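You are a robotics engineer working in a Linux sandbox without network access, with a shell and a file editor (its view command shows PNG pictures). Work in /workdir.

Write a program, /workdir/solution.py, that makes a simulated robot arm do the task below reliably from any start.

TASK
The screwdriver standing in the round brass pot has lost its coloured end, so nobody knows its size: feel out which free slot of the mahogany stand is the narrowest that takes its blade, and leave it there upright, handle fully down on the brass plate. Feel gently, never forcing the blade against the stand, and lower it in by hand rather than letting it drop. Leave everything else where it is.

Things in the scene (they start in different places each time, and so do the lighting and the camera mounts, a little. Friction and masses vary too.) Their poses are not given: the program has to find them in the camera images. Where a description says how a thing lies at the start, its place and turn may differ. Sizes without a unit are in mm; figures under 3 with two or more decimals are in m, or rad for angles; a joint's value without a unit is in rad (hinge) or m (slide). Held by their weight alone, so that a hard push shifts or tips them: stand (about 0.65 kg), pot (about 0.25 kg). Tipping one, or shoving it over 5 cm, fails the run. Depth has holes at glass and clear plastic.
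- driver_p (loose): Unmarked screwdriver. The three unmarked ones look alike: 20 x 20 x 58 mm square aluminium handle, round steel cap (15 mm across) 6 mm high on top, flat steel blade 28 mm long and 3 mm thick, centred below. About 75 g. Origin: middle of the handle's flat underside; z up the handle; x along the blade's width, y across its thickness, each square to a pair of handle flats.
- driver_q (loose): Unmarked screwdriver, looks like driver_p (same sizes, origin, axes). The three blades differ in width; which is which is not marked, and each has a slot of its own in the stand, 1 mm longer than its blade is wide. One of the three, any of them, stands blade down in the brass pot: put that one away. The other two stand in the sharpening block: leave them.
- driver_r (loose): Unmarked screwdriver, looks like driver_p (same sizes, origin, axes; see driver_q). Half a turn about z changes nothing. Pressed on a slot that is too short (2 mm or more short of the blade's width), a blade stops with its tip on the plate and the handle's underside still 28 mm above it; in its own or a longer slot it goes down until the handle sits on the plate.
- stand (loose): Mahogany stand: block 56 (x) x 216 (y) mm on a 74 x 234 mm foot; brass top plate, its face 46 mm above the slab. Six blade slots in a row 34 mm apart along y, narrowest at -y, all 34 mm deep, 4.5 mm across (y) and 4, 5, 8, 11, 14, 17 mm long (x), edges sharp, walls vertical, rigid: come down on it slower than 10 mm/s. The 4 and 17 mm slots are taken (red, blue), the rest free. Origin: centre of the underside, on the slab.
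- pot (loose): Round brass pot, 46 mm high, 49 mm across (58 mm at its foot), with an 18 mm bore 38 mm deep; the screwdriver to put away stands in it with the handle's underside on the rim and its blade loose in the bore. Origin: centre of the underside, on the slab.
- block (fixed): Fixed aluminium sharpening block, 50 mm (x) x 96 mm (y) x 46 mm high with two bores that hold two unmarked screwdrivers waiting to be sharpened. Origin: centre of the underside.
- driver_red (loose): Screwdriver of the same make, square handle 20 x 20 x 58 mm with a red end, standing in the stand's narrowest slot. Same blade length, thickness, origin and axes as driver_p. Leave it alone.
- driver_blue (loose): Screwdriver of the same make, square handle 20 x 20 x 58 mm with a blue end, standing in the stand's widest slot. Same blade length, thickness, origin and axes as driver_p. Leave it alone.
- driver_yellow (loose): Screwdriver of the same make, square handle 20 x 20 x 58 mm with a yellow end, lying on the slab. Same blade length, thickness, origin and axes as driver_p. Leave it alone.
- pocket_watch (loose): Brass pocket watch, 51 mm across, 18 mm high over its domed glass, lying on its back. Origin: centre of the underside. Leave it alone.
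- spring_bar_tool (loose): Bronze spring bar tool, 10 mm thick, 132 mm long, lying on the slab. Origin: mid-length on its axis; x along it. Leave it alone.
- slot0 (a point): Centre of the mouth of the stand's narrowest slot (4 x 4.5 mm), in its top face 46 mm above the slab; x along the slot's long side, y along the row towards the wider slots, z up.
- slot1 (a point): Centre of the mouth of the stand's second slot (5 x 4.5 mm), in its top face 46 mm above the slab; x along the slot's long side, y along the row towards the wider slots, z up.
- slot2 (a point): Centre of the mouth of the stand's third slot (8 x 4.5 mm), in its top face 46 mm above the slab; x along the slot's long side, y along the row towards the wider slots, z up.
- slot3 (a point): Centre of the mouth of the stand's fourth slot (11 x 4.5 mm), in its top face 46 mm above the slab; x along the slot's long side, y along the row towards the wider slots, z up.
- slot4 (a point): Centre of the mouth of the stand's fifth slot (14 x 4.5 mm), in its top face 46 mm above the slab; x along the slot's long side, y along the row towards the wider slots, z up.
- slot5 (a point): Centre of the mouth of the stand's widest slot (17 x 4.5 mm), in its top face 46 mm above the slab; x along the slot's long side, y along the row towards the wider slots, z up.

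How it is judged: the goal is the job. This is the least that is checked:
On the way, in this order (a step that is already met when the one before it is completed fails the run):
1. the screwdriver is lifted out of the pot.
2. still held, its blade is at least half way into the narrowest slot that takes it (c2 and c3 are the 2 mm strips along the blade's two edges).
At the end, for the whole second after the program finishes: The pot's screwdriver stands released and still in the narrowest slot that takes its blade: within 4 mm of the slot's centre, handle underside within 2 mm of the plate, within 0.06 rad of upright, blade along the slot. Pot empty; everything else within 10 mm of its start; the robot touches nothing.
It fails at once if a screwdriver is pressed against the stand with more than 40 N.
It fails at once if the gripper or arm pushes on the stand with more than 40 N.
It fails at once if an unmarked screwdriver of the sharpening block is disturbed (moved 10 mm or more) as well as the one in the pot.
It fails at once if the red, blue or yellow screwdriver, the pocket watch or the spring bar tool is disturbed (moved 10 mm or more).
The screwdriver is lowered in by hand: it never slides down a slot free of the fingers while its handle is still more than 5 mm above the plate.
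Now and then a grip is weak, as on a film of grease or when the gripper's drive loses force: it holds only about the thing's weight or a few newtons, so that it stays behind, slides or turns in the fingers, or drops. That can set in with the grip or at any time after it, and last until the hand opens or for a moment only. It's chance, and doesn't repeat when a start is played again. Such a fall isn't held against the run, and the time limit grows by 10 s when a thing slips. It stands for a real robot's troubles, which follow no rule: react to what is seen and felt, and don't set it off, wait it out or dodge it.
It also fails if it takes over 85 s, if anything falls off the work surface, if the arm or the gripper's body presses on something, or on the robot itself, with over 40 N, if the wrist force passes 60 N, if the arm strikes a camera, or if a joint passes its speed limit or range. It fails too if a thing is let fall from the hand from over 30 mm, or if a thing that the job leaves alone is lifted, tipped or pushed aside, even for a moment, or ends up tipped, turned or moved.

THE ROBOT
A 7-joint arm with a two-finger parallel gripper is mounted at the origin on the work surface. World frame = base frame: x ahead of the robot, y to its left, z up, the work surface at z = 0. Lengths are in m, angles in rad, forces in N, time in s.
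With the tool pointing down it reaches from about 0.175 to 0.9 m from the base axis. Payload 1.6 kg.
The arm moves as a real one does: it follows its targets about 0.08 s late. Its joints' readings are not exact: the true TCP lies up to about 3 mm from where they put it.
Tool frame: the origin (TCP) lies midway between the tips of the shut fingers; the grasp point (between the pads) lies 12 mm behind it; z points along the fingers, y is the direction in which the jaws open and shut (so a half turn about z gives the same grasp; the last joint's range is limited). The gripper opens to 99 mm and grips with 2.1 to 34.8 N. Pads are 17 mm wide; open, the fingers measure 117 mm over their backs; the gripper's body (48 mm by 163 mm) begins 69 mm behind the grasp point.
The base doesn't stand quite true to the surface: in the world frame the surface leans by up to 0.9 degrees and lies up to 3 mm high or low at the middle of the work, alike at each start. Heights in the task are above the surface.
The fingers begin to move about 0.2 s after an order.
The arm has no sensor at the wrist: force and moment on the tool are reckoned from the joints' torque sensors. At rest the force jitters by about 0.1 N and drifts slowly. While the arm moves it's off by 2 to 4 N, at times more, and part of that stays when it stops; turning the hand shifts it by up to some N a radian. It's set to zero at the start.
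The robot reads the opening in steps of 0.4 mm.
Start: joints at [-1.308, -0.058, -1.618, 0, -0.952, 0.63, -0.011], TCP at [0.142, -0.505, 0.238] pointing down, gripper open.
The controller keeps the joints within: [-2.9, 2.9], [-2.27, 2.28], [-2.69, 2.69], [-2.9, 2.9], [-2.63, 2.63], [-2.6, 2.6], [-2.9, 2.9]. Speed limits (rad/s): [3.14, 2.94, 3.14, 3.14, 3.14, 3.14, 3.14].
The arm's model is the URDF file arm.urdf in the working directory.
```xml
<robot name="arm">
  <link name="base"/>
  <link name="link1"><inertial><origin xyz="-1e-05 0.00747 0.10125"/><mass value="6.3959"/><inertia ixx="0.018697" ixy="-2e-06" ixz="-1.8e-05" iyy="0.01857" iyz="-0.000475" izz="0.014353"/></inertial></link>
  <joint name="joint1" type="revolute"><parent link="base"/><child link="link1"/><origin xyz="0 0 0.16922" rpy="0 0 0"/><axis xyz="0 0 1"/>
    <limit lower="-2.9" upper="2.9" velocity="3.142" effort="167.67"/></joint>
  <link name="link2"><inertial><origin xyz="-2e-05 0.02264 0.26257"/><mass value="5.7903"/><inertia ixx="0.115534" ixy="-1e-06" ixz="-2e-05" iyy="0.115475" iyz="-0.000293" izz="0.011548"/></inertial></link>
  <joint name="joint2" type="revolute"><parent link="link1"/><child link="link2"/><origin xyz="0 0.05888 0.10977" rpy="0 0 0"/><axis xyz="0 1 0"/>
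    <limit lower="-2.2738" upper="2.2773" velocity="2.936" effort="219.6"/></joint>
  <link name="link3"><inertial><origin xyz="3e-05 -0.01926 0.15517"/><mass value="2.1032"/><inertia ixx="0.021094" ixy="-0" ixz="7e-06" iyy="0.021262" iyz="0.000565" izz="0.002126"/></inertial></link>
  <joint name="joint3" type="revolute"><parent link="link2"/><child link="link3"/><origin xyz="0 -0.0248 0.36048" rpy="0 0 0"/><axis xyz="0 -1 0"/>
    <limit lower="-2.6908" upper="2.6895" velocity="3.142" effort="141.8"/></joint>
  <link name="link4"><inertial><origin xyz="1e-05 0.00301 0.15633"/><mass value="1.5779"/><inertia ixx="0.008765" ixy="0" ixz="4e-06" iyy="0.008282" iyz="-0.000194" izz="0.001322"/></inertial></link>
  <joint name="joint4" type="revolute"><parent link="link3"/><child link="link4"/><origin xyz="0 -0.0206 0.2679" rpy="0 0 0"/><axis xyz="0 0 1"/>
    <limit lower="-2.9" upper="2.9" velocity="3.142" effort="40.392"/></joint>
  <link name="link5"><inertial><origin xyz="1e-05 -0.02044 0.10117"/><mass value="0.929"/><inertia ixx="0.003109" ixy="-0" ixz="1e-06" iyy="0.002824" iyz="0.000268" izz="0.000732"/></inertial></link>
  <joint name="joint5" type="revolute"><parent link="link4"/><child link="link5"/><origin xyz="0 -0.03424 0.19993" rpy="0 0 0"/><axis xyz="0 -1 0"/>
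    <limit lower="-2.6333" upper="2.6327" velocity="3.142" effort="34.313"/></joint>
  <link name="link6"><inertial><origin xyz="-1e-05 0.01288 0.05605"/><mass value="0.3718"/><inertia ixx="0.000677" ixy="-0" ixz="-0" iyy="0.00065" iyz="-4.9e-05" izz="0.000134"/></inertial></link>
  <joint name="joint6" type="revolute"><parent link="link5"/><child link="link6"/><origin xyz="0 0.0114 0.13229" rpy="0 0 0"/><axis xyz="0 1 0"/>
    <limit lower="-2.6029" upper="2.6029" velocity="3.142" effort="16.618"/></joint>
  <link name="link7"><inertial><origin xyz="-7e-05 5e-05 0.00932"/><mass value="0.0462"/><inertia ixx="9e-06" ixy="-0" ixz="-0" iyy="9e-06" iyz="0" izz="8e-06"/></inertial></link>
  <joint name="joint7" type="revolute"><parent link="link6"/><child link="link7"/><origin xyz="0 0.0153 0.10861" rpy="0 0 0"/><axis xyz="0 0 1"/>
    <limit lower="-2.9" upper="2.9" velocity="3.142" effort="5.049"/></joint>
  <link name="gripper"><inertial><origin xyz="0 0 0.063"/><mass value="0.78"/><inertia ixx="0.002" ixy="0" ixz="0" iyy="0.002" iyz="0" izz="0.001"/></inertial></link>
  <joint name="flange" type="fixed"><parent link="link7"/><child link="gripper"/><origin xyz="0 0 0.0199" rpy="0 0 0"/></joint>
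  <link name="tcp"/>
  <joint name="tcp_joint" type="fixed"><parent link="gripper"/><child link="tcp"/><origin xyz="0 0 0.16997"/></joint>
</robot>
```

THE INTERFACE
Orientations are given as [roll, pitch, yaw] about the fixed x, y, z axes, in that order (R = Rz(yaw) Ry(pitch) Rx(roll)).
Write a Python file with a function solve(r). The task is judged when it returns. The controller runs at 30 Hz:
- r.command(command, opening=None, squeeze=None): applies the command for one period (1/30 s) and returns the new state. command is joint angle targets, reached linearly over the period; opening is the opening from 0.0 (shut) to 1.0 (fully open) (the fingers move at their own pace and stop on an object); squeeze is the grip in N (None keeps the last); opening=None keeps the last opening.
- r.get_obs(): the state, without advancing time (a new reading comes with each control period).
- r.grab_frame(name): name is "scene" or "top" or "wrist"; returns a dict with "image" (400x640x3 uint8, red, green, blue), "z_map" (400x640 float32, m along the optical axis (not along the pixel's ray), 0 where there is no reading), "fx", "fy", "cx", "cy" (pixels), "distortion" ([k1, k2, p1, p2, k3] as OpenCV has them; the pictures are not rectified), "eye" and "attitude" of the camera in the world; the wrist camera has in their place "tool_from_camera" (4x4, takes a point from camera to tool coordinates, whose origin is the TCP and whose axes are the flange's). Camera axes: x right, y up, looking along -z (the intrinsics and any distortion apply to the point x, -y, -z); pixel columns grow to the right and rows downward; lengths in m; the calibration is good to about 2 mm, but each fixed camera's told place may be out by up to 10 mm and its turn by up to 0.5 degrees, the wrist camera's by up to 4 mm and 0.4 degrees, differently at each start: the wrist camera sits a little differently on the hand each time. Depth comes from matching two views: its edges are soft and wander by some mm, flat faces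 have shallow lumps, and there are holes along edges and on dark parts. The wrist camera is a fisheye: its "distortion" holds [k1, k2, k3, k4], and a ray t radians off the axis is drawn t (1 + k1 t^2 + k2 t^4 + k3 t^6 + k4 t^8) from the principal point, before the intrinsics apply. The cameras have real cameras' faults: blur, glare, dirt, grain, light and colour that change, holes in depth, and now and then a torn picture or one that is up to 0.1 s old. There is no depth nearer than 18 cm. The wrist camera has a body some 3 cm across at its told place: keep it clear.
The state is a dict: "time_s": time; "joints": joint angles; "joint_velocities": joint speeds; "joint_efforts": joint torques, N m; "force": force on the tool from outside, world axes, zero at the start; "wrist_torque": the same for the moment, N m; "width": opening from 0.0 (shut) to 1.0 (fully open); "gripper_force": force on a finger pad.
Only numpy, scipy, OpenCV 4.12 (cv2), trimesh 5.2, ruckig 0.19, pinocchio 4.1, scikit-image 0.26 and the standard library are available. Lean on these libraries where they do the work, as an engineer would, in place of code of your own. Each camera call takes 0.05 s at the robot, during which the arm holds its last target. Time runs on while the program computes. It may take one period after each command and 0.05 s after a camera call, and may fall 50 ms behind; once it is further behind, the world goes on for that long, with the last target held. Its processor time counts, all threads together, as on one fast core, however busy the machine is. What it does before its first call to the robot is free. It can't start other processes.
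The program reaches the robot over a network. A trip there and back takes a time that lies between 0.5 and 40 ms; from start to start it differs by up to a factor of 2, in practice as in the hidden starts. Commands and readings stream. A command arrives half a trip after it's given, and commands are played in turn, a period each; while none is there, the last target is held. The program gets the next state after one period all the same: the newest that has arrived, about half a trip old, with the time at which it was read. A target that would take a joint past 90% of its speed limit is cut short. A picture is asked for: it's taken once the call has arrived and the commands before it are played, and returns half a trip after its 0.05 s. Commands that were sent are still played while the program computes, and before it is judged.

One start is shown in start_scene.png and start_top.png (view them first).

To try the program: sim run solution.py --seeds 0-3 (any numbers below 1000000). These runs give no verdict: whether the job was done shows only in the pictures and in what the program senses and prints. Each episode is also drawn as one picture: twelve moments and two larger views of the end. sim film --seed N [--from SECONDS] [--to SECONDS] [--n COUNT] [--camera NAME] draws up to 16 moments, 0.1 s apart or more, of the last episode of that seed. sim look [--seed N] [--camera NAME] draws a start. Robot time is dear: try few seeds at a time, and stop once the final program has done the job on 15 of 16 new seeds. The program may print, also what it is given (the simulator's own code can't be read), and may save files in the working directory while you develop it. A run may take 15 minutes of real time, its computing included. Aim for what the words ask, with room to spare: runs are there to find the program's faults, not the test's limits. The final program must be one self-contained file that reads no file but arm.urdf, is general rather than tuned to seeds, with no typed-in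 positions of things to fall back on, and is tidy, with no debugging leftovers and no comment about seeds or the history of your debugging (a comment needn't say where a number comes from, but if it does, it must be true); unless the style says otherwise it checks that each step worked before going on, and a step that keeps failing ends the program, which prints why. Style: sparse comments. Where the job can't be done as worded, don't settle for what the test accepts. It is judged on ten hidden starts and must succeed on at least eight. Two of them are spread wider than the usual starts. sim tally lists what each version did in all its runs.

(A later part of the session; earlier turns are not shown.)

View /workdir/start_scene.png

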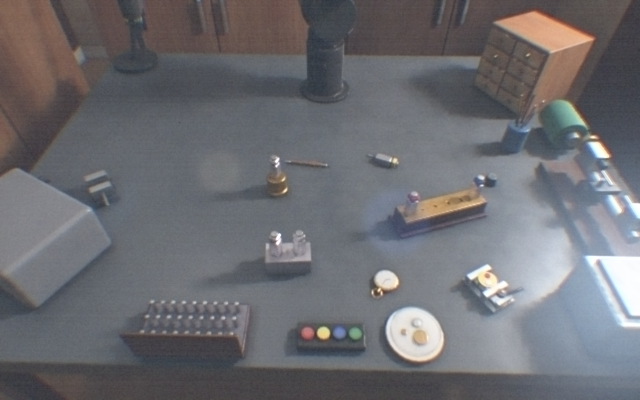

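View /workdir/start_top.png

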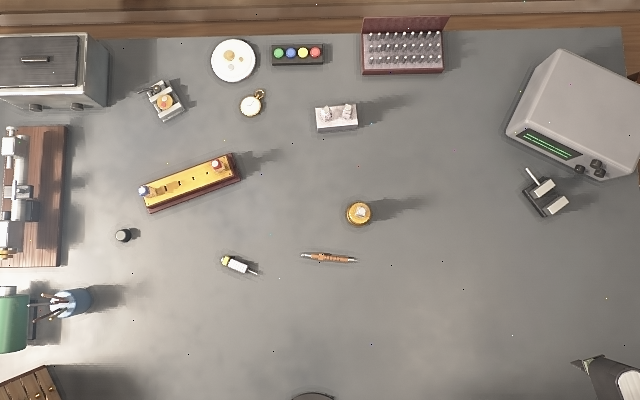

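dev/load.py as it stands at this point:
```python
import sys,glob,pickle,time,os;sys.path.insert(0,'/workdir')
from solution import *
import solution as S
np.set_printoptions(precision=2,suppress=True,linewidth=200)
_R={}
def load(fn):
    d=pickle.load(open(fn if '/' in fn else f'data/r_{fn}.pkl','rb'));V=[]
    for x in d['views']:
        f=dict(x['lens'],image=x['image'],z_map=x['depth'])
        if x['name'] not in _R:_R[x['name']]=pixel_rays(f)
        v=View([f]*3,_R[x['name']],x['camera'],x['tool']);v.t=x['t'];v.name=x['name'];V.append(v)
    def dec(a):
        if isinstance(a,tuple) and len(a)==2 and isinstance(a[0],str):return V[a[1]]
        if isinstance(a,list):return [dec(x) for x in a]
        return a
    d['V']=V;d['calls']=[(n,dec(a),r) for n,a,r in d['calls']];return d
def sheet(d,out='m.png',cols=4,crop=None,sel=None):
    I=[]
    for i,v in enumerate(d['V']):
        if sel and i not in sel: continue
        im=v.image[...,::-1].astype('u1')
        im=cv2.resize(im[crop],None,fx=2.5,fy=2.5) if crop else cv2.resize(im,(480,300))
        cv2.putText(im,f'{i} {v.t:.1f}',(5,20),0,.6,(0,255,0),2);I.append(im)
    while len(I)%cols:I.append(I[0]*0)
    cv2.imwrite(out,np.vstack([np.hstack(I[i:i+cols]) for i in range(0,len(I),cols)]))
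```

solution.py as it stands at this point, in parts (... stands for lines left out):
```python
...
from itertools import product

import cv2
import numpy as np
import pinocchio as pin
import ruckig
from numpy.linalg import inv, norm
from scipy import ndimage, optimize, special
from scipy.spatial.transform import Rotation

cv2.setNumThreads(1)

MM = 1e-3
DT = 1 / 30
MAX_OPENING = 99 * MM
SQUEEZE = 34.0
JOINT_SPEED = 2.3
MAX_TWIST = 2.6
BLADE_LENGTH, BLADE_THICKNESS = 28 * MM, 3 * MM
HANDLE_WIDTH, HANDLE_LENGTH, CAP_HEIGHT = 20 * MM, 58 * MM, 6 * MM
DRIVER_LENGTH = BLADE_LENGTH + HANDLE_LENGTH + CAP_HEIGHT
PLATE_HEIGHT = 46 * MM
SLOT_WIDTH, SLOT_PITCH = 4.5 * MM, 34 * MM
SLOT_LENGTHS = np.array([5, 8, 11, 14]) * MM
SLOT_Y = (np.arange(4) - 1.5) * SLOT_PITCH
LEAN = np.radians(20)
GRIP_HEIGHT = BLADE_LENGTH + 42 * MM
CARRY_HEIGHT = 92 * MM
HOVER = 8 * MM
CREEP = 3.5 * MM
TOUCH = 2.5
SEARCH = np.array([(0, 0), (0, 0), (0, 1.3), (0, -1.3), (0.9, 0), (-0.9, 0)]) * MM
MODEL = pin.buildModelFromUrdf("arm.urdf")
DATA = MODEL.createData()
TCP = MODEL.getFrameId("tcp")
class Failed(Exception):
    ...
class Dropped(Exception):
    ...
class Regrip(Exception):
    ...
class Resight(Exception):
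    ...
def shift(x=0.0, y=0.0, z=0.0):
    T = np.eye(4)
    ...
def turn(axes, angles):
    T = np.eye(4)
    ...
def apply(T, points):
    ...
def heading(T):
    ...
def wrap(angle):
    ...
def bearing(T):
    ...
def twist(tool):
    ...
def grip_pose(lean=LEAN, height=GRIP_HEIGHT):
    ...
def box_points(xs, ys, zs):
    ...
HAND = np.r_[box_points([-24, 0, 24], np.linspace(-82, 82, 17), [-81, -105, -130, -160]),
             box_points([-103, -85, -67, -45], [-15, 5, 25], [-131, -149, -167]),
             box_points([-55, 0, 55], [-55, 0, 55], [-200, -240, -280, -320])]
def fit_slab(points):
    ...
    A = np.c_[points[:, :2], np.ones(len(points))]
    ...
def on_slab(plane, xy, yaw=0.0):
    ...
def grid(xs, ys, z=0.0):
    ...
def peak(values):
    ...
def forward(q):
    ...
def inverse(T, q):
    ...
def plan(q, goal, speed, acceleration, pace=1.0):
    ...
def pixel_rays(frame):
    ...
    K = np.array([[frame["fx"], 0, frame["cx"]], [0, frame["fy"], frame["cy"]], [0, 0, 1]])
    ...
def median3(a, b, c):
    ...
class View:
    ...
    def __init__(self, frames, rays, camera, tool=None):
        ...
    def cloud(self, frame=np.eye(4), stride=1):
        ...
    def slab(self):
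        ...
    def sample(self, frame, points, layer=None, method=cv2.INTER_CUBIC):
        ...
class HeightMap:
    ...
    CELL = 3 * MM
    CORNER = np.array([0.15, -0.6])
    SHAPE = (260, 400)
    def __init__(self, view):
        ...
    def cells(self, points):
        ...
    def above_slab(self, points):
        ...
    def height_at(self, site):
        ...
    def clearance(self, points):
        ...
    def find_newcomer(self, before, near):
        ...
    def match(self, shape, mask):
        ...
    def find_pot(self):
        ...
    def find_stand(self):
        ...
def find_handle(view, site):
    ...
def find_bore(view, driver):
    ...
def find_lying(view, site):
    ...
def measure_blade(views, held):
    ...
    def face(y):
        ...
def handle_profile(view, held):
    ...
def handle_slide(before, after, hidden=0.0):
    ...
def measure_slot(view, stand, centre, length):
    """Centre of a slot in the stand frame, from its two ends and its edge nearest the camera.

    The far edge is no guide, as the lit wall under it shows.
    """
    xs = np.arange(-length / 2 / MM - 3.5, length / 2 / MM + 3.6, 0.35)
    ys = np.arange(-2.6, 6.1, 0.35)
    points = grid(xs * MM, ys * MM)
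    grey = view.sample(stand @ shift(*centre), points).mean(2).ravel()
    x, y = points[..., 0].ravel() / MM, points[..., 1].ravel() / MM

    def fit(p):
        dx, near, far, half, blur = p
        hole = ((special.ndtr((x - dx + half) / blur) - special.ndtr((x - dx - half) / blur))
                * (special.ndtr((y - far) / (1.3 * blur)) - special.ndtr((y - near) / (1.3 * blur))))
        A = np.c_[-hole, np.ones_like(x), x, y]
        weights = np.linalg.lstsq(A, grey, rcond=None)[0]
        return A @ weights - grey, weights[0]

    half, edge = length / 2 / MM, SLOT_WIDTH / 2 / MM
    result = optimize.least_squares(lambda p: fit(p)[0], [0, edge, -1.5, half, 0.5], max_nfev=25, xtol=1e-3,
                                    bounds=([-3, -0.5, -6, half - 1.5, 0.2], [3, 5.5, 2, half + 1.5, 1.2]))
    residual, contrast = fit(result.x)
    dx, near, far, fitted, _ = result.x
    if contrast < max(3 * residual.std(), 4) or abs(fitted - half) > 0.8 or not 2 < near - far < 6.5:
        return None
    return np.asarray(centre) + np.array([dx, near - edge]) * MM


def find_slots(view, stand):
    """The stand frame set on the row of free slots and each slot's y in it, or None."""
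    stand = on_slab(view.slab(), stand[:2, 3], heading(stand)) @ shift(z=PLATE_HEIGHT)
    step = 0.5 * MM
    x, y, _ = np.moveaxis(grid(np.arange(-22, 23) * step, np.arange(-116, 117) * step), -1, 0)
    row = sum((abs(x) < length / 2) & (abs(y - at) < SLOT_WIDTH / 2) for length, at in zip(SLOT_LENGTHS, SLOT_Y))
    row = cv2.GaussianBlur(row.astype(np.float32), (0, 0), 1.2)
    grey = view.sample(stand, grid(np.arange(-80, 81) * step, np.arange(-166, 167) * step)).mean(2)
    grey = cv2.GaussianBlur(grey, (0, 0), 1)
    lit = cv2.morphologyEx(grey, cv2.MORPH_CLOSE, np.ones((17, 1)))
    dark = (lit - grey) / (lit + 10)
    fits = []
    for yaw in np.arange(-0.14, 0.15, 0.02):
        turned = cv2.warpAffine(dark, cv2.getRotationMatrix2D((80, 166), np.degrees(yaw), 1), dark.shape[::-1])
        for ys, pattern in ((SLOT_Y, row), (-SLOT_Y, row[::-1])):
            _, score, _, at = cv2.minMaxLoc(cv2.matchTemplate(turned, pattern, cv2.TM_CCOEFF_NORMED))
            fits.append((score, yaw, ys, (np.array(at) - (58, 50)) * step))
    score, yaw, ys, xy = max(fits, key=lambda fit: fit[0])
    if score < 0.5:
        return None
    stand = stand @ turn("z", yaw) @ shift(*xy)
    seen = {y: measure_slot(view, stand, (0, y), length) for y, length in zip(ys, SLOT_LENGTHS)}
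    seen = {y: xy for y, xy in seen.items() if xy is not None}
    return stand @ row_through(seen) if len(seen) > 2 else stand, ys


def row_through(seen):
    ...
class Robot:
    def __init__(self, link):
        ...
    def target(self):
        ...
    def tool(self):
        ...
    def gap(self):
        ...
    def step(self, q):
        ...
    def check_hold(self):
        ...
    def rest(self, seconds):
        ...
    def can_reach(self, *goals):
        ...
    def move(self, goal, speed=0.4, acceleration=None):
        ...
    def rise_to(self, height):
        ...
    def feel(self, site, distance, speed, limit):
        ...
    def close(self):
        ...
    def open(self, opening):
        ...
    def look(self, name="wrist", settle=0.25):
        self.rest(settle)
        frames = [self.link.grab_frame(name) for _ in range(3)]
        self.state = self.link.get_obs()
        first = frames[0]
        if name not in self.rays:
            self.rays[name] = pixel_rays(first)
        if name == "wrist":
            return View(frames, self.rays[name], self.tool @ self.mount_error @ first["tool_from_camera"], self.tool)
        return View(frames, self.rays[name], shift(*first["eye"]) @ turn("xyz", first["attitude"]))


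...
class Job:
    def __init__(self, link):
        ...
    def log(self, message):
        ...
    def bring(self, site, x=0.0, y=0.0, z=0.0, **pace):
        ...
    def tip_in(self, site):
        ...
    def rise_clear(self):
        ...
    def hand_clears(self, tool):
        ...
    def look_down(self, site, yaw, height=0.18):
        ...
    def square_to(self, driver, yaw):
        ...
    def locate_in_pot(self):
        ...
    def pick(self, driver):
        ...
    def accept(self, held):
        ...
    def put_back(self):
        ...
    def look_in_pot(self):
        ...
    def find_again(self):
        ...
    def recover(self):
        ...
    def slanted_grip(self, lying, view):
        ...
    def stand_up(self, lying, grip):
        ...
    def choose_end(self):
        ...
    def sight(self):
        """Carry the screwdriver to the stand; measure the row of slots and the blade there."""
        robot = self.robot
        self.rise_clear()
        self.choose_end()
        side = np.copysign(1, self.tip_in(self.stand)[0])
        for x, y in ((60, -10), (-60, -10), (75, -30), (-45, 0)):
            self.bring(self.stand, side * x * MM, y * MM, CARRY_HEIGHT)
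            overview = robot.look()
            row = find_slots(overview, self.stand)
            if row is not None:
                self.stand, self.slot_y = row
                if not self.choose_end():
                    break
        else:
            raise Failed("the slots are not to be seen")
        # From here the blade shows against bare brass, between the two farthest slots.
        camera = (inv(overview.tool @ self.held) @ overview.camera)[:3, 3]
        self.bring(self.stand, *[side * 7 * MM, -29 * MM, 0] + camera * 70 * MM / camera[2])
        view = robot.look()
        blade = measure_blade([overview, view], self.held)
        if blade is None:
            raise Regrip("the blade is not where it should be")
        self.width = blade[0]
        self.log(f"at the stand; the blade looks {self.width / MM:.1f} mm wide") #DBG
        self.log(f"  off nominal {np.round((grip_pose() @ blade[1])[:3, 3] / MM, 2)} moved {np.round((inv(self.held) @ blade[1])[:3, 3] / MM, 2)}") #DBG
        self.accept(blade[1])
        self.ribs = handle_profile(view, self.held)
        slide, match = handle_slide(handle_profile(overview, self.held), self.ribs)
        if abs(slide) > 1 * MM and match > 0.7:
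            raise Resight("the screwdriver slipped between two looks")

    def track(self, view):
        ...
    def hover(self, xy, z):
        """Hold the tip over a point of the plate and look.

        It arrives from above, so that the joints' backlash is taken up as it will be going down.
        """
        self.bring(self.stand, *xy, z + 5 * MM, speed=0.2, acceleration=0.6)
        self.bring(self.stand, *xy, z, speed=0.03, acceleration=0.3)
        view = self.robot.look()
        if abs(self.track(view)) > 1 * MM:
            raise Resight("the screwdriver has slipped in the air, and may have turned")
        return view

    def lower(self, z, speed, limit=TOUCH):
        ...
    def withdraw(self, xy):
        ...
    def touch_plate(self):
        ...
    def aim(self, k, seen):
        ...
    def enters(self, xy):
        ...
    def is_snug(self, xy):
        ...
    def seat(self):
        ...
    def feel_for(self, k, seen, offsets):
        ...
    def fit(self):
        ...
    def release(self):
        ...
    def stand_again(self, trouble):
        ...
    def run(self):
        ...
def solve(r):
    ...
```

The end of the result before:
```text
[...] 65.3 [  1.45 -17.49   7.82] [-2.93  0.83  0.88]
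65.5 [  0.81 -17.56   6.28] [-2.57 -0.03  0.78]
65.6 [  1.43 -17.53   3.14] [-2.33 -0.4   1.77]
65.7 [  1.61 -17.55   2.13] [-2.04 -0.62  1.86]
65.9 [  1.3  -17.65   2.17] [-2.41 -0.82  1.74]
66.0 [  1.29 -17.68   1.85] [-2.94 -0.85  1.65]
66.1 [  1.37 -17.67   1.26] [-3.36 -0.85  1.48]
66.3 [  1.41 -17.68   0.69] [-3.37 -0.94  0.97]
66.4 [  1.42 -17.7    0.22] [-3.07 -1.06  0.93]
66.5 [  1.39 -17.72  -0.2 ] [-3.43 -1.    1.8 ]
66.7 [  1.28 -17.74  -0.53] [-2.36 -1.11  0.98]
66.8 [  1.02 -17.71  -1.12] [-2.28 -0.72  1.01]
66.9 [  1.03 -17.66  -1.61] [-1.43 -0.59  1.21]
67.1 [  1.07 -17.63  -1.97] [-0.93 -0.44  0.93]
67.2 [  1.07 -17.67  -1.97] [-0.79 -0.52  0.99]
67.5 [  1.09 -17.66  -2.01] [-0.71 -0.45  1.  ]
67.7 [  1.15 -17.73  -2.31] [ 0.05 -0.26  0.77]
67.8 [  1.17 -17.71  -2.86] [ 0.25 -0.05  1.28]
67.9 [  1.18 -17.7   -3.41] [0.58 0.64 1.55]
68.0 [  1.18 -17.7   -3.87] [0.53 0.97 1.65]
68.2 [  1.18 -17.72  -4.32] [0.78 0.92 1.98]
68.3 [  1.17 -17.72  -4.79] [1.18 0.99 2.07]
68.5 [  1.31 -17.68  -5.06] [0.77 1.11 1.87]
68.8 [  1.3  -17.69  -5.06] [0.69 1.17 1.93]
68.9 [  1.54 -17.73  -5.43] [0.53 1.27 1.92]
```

```bash
cd /workdir; cat > dev/t10.py <<'E'
import sys;sys.path.insert(0,'dev')
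from load import *
for fn in sorted(glob.glob('data/r_*'),key=os.path.getmtime)[-int(sys.argv[1]):]:
    d=load(fn);V=d['V'];held=None;print(fn)
    T=np.array([o['time_s'] for q,k,o in d['log']])
    for n,a,r in d['calls']:
        if n=='measure_blade' and r is not None: held=r[1]
        if n=='measure_slot' and r is not None and held is not None:
            v,st,g,L=a;tip=lambda w:(inv(st)@w@held)[:3,3]*1e3
            if tip(v.tool)[2]>12 or g[1]>0:continue
            i=V.index(v)
            if i+1>=len(V):continue
            nx=V[i+1];L2=L+.003*(1 if (L<.009) else -1)
            m=[measure_slot(w,st,(g[0],g[1]+.034),L2) for w in(v,nx)]
            if any(x is None for x in m):continue
            j=np.searchsorted(T,v.t-.05)-1;q,k,o=d['log'][j]
            print(f'  t {v.t:.1f} q',q,'hover err',tip(v.tool)-tip(forward(q)),'drift',tip(v.tool)-tip(forward(o['joints'])),'poke-hover',(m[1]-m[0])*1e3,'tip-aim',tip(nx.tool)[:2]-r*1e3)
E
python dev/t10.py 13
```

```text
data/r_84b2a3c9.pkl
  t 24.8 q [ 0.34  0.21 -1.65 -0.34 -0.84  0.59 -1.12] hover err [-0.03 -0.25 -0.07] drift [-0.05  0.08 -0.16] poke-hover [0.28 0.21] tip-aim [ 0.03 34.15]
  t 25.9 q [ 0.39  0.23 -1.62 -0.33 -0.83  0.61 -1.07] hover err [0.03 0.15 0.08] drift [ 0.08 -0.15  0.08] poke-hover [0.26 0.4 ] tip-aim [ 0.46 34.2 ]
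data/r_a7202a39.pkl
  t 24.8 q [ 0.24  0.06 -1.81 -0.34 -0.89  0.53 -1.1 ] hover err [-0.03 -0.21 -0.06] drift [-0.05  0.08 -0.15] poke-hover [-0.01  0.17] tip-aim [ 0.07 34.14]
  t 26.0 q [ 0.3   0.09 -1.78 -0.33 -0.88  0.56 -1.04] hover err [0.07 0.14 0.11] drift [ 0.11 -0.12  0.06] poke-hover [-0.01  0.46] tip-aim [ 0.04 34.32]
data/r_bd7f148b.pkl
  t 25.1 q [ 0.61  0.24 -1.62 -0.31 -0.83  0.64 -0.98] hover err [-0.07 -0.34 -0.17] drift [-0.09  0.03 -0.13] poke-hover [ 0.13 -0.01] tip-aim [ 0.07 34.25]
  t 26.3 q [ 0.65  0.28 -1.58 -0.3  -0.82  0.67 -0.94] hover err [0.07 0.25 0.22] drift [ 0.08 -0.07  0.06] poke-hover [0.01 0.24] tip-aim [ 0.22 34.38]
data/r_8b2c8555.pkl
  t 33.3 q [-0.04 -0.   -1.86  0.35 -0.87  0.4   1.54] hover err [ 0.2   0.07 -0.28] drift [-0.06 -0.07  0.17] poke-hover [ 0.09 -0.23] tip-aim [  0.27 -33.71]
  t 34.8 q [ 0.03  0.01 -1.85  0.35 -0.86  0.39  1.6 ] hover err [ 0.14  0.09 -0.25] drift [-0.1  -0.08  0.24] poke-hover [0.14 0.1 ] tip-aim [-2.75 -0.17]
  t 51.7 q [ 0.03  0.01 -1.85  0.35 -0.86  0.39  1.6 ] hover err [ 0.22  0.07 -0.22] drift [-0.2  -0.09  0.3 ] poke-hover [0.18 0.26] tip-aim [ 0.07 -0.02]
data/r_f4757548.pkl
  t 32.5 q [ 0.23  0.12 -1.74  0.34 -0.75  0.43  1.74] hover err [ 0.26  0.12 -0.41] drift [-0.01 -0.07  0.04] poke-hover [ 0.15 -0.14] tip-aim [  0.25 -33.75]
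  t 34.0 q [ 0.29  0.15 -1.71  0.34 -0.74  0.43  1.8 ] hover err [ 0.21  0.12 -0.33] drift [ 0.02 -0.06  0.02] poke-hover [0.15 0.01] tip-aim [-2.83 -0.23]
  t 51.2 q [ 0.29  0.15 -1.71  0.34 -0.74  0.43  1.8 ] hover err [ 0.22  0.14 -0.31] drift [-0.14 -0.07  0.25] poke-hover [0.15 0.07] tip-aim [0.06 0.01]
data/r_4c188c85.pkl
  t 39.3 q [ 0.15 -0.06 -1.91  0.35 -0.88  0.38  1.56] hover err [ 0.18  0.09 -0.26] drift [-0.14 -0.08  0.25] poke-hover [0.03 0.25] tip-aim [ 0.06 -0.01]
data/r_fa87821a.pkl
  t 50.2 q [-0.32 -0.13 -1.97  0.35 -0.92  0.4   1.45] hover err [ 0.21 -0.01 -0.21] drift [-0.09 -0.01  0.19] poke-hover [0.15 0.34] tip-aim [0.05 0.  ]
data/r_6eaa68eb.pkl
  t 56.4 q [ 0.16  0.23 -1.63  0.35 -0.71  0.5   1.68] hover err [ 0.23  0.09 -0.35] drift [-0.09 -0.1   0.22] poke-hover [0.29 0.33] tip-aim [0.1  0.01]
data/r_a2f709e8.pkl
  t 24.5 q [ 0.3   0.24 -1.61 -0.31 -0.86  0.62 -0.96] hover err [-0.22 -0.13 -0.24] drift [0.11 0.16 0.28] poke-hover [-0.16 -0.02] tip-aim [ 0.08 -0.01]
  t 28.1 q [ 0.35  0.28 -1.56 -0.3  -0.85  0.65 -0.92] hover err [-0.28 -0.06 -0.26] drift [ 0.02 -0.01 -0.01] poke-hover [-0.06 -0.02] tip-aim [ 0.12 -0.13]
data/r_ea76b933.pkl
  t 42.1 q [-0.05 -0.02 -1.88  0.36 -0.87  0.37  1.61] hover err [ 0.2   0.09 -0.27] drift [-0.09 -0.08  0.24] poke-hover [0.08 0.25] tip-aim [0.05 0.01]
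data/r_bbcb50ea.pkl
  t 61.7 q [ 0.17  0.11 -1.75  0.35 -0.74  0.48  1.67] hover err [ 0.23  0.08 -0.31] drift [-0.11 -0.11  0.25] poke-hover [0.11 0.14] tip-aim [0.08 0.01]
data/r_ad718cd5.pkl
data/r_e94b5b3b.pkl
  t 61.5 q [ 0.15  0.28 -1.55  0.35 -0.79  0.5   1.56] hover err [ 0.22  0.09 -0.35] drift [-0.07 -0.07  0.16] poke-hover [0.21 0.24] tip-aim [-0.66 -0.01]
  t 65.1 q [ 0.15  0.28 -1.55  0.35 -0.79  0.5   1.56] hover err [ 0.22  0.12 -0.29] drift [-0.19 -0.09  0.28] poke-hover [0.2  0.33] tip-aim [-0.34  0.02]
```

```bash
cd /workdir; cat > dev/t11.py <<'E'
import sys;sys.path.insert(0,'dev')
from load import *
d=load(sys.argv[1]);V=d['V'];c=[c for c in d['calls'] if c[0]=='measure_blade'][-1];held=c[2][1];i0=V.index(c[1][0][0]);I=[]
st=[c for c in d['calls'] if c[0]=='measure_slot'][-1][1][1]
print('off nominal',(grip_pose()@held)[:3,3]*1e3)
ref=None
for v in V[i0:-1]:
    s=1e-4;G=grid(np.arange(-120,121)*s,np.arange(-140,161)*s,.0015)[...,[0,2,1]]
    im=v.sample(v.tool@held,G);im=((im-im.mean((0,1)))*(45/im.std())+128).clip(0,255).astype('u1')[...,::-1].copy()
    for x in(70,170): cv2.line(im,(x,170),(x,220),(0,255,0),1)
    cv2.line(im,(100,140),(140,140),(0,255,0),1);t=(inv(st)@v.tool@held)[:3,3]*1e3;cv2.putText(im,f'{v.t:.1f} {t[0]:.1f} {t[1]:.0f} {t[2]:.1f}',(2,15),0,.5,(0,255,0),1);I.append(im)
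    p=v.sample(v.tool@held,grid(np.arange(-250,251)*s,np.arange(45,75)*1e-3,.01)[...,[0,2,1]]).mean(2);p=abs(ndimage.gaussian_filter1d(p,4,axis=1,order=1)).astype('f4')
    if ref is None:ref=p[:,40:-40]
    m=cv2.matchTemplate(p,ref,cv2.TM_CCOEFF_NORMED).ravel();print(round(v.t,1),round((peak(m)-40)*.1,2),round(m.max(),2))
while len(I)%7:I.append(I[0]*0)
cv2.imwrite('m.png',np.vstack([np.hstack(I[i:i+7]) for i in range(0,len(I),7)]))
E
python dev/t11.py e94b5b3b
```

View /workdir/m.png

```text
off nominal [ 1.39 -0.59 -4.36]
45.6 0.0 1.0
46.9 0.02 0.61
48.6 0.14 0.39
51.3 0.07 0.34
51.9 0.04 0.34
54.0 0.04 0.37
55.9 0.07 0.4
57.8 -0.04 0.33
59.6 0.14 0.37
61.5 0.17 0.37
63.5 -0.01 0.31
65.1 0.18 0.36
67.4 -0.02 0.32
68.7 0.02 0.32
71.7 0.11 0.28
72.9 0.03 0.27
```

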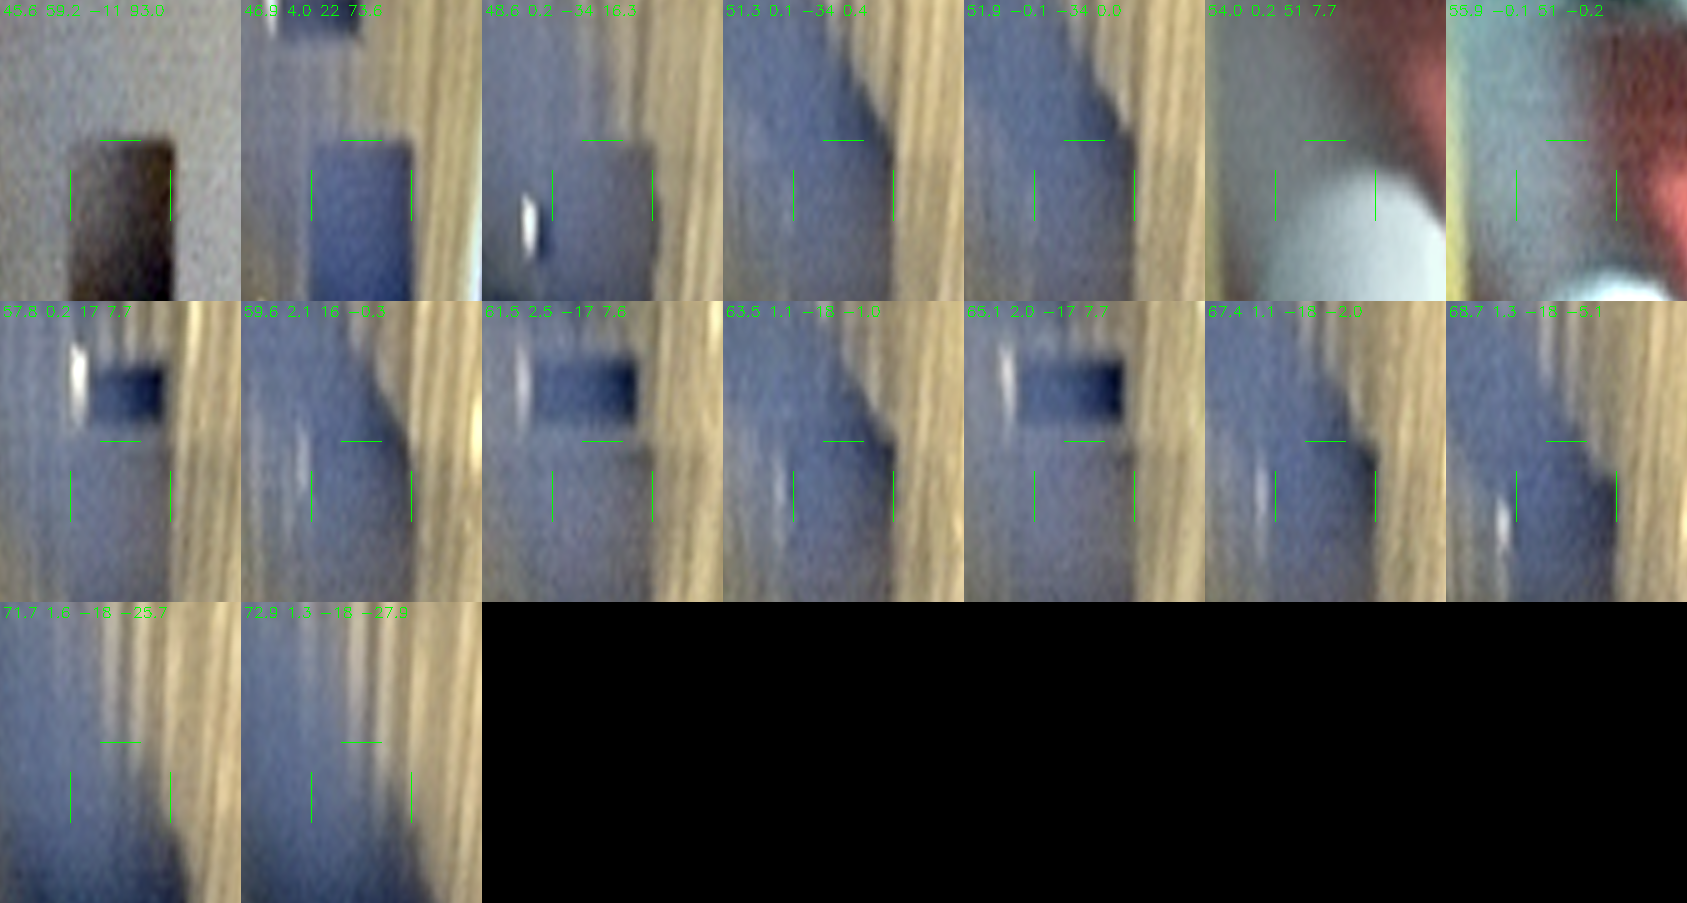

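```bash
cd /workdir; python - <<'E'
s=open('solution.py').read()
def rep(a,b):
    global s
    assert s.count(a)==1,(s.count(a),a)
    s=s.replace(a,b)
def between(a,b,new):
    global s
    i=s.index(a);j=s.index(b,i);s=s[:i]+new+s[j:]
between("    xs = np.arange(-length / 2 / MM","def find_slots",'''    step = 0.1 * MM
    half, middle = round(length / 2 / step), round(length / 2 / step) + 45
    xs, ys = np.arange(-middle, middle + 1) * step, np.arange(-45, 96) * step
    grey = view.sample(stand @ shift(*centre), grid(xs, ys)).mean(2)
    columns, x = np.arange(len(xs)), middle
    for _ in range(2):
        inner = grey[:, round(x) - half + 8:round(x) + half - 7].mean(1)
        rise = ndimage.gaussian_filter1d(inner, 4, order=1)
        near = peak(rise * (abs(ys - SLOT_WIDTH / 2) < 3 * MM))
        row = round(near)
        # Dividing by the brass just in front evens out shadows; the cap at 1 takes out glints.
        shade = np.minimum(grey[row - 28:row - 8].mean(0) / (grey[row + 10:row + 30].mean(0) + 1), 1)
        slope = ndimage.gaussian_filter1d(shade, 3, order=1)
        x = half + np.argmax(np.maximum(slope[2 * half:], 0) ** 0.5 + np.maximum(-slope[:-2 * half], 0) ** 0.5)
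        left, right = (peak(side * slope * (abs(columns - x - side * half) < 9)) for side in (-1, 1))
    if shade[x - half + 8:x + half - 7].mean() > 0.92 or abs(right - left - 2 * half) > 12 or abs(x - middle) > 35:
        return None
    return np.asarray(centre) + (xs[0] + step * (left + right) / 2, ys[0] + step * near - SLOT_WIDTH / 2)


''')
rep("from scipy import ndimage, optimize, special","from scipy import ndimage")
rep('''        frames = [self.link.grab_frame(name) for _ in range(3)]
        self.state = self.link.get_obs()
''','''        frames, joints = [], []
        for _ in range(3):
            frames.append(self.link.grab_frame(name))
            self.state = self.link.get_obs()
            joints.append(self.state["joints"])
''')
rep('''            return View(frames, self.rays[name], self.tool @ self.mount_error @ first["tool_from_camera"], self.tool)''','''            tool = forward(np.mean(joints, axis=0))
            return View(frames, self.rays[name], tool @ self.mount_error @ first["tool_from_camera"], tool)''')
rep('''        view = self.robot.look()
        if abs(self.track''','''        view = self.robot.look(settle=0.35)
        if abs(self.track''')
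open('solution.py','w').write(s)
E
cat > dev/t12.py <<'E'
import sys;sys.path.insert(0,'dev')
from load import *
I=[]
for fn in sorted(glob.glob('data/r_*'),key=os.path.getmtime):
    d=load(fn);o=[]
    for n,a,r in d['calls']:
        if n=='measure_slot':
            b=measure_slot(*a);hi=(inv(a[1])@a[0].tool)[2,3]>.1
            if b is None or r is None:o.append(f'[{b is None} {r is None}]')
            elif not hi:
                o.append('%d:%s'%(a[3]*1e3,(b-r)*1e3))
                if a[3]>.01:
                    v,st,g,L=a;s=8e-5;im=v.sample(st@shift(*b),grid(np.arange(-120,121)*s,np.arange(80,-71,-1)*s)).clip(0,255).astype('u1')[...,::-1].copy();h=round(L/2/s)
                    for p,q in(((120-h,52),(120-h,70)),((120+h,52),(120+h,70)),((100,52),(140,52))):cv2.line(im,p,q,(0,255,0),1)
                    I.append(im)
    print(fn[7:15],*o)
while len(I)%6:I.append(I[0]*0)
cv2.imwrite('m.png',np.vstack([np.hstack(I[i:i+6]) for i in range(0,len(I),6)]))
E
python dev/t12.py
```

View /workdir/m.png

```text
901fc0c6 5:[ 0.02 -0.12] 8:[ 0.02 -0.23] 11:[-0.03 -0.15]
afb042dd 5:[ 0.06 -0.13] 8:[-0.11 -0.14] 11:[-0.08 -0.18]
622dc7f9 5:[-0.06 -0.13] 8:[-0.08 -0.04] 11:[-0.08 -0.07]
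a9f91bb7 5:[ 0.02 -0.07] 8:[-0.02 -0.14] 11:[-0.01 -0.11]
84b2a3c9 5:[-0.04 -0.12] 8:[-0.03 -0.3 ] 11:[-0.02 -0.24]
a7202a39 5:[-0.04 -0.09] 8:[-0.13 -0.14] 11:[-0.12 -0.17]
bd7f148b 5:[-0.05 -0.16] 8:[-0.04 -0.16] 11:[-0.   -0.08]
8b2c8555 8:[ 0.05 -0.21] 11:[ 0.08 -0.13] 14:[ 0.09 -0.09] 14:[ 0.08 -0.22]
f4757548 8:[ 0.04 -0.05] 11:[ 0.04 -0.07] 14:[ 0.06 -0.1 ] 14:[ 0.07 -0.1 ]
4c188c85 8:[ 0.05 -0.06] 11:[-0.02 -0.04]
fa87821a 8:[ 0.01 -0.  ] 11:[-0.03 -0.01]
6eaa68eb 8:[ 0.   -0.01] 11:[ 0.02 -0.07]
a2f709e8 5:[ 0.01 -0.18] 8:[-0.06 -0.19] 11:[-0.03 -0.19]
ea76b933 8:[ 0.02 -0.  ] 11:[ 0.03 -0.04]
bbcb50ea 8:[ 0.17 -0.07] 11:[ 0.01 -0.11]
ad718cd5
e94b5b3b 8:[-1.17 -0.36] 11:[-0.83 -0.19] 11:[-0.62 -0.22]
```

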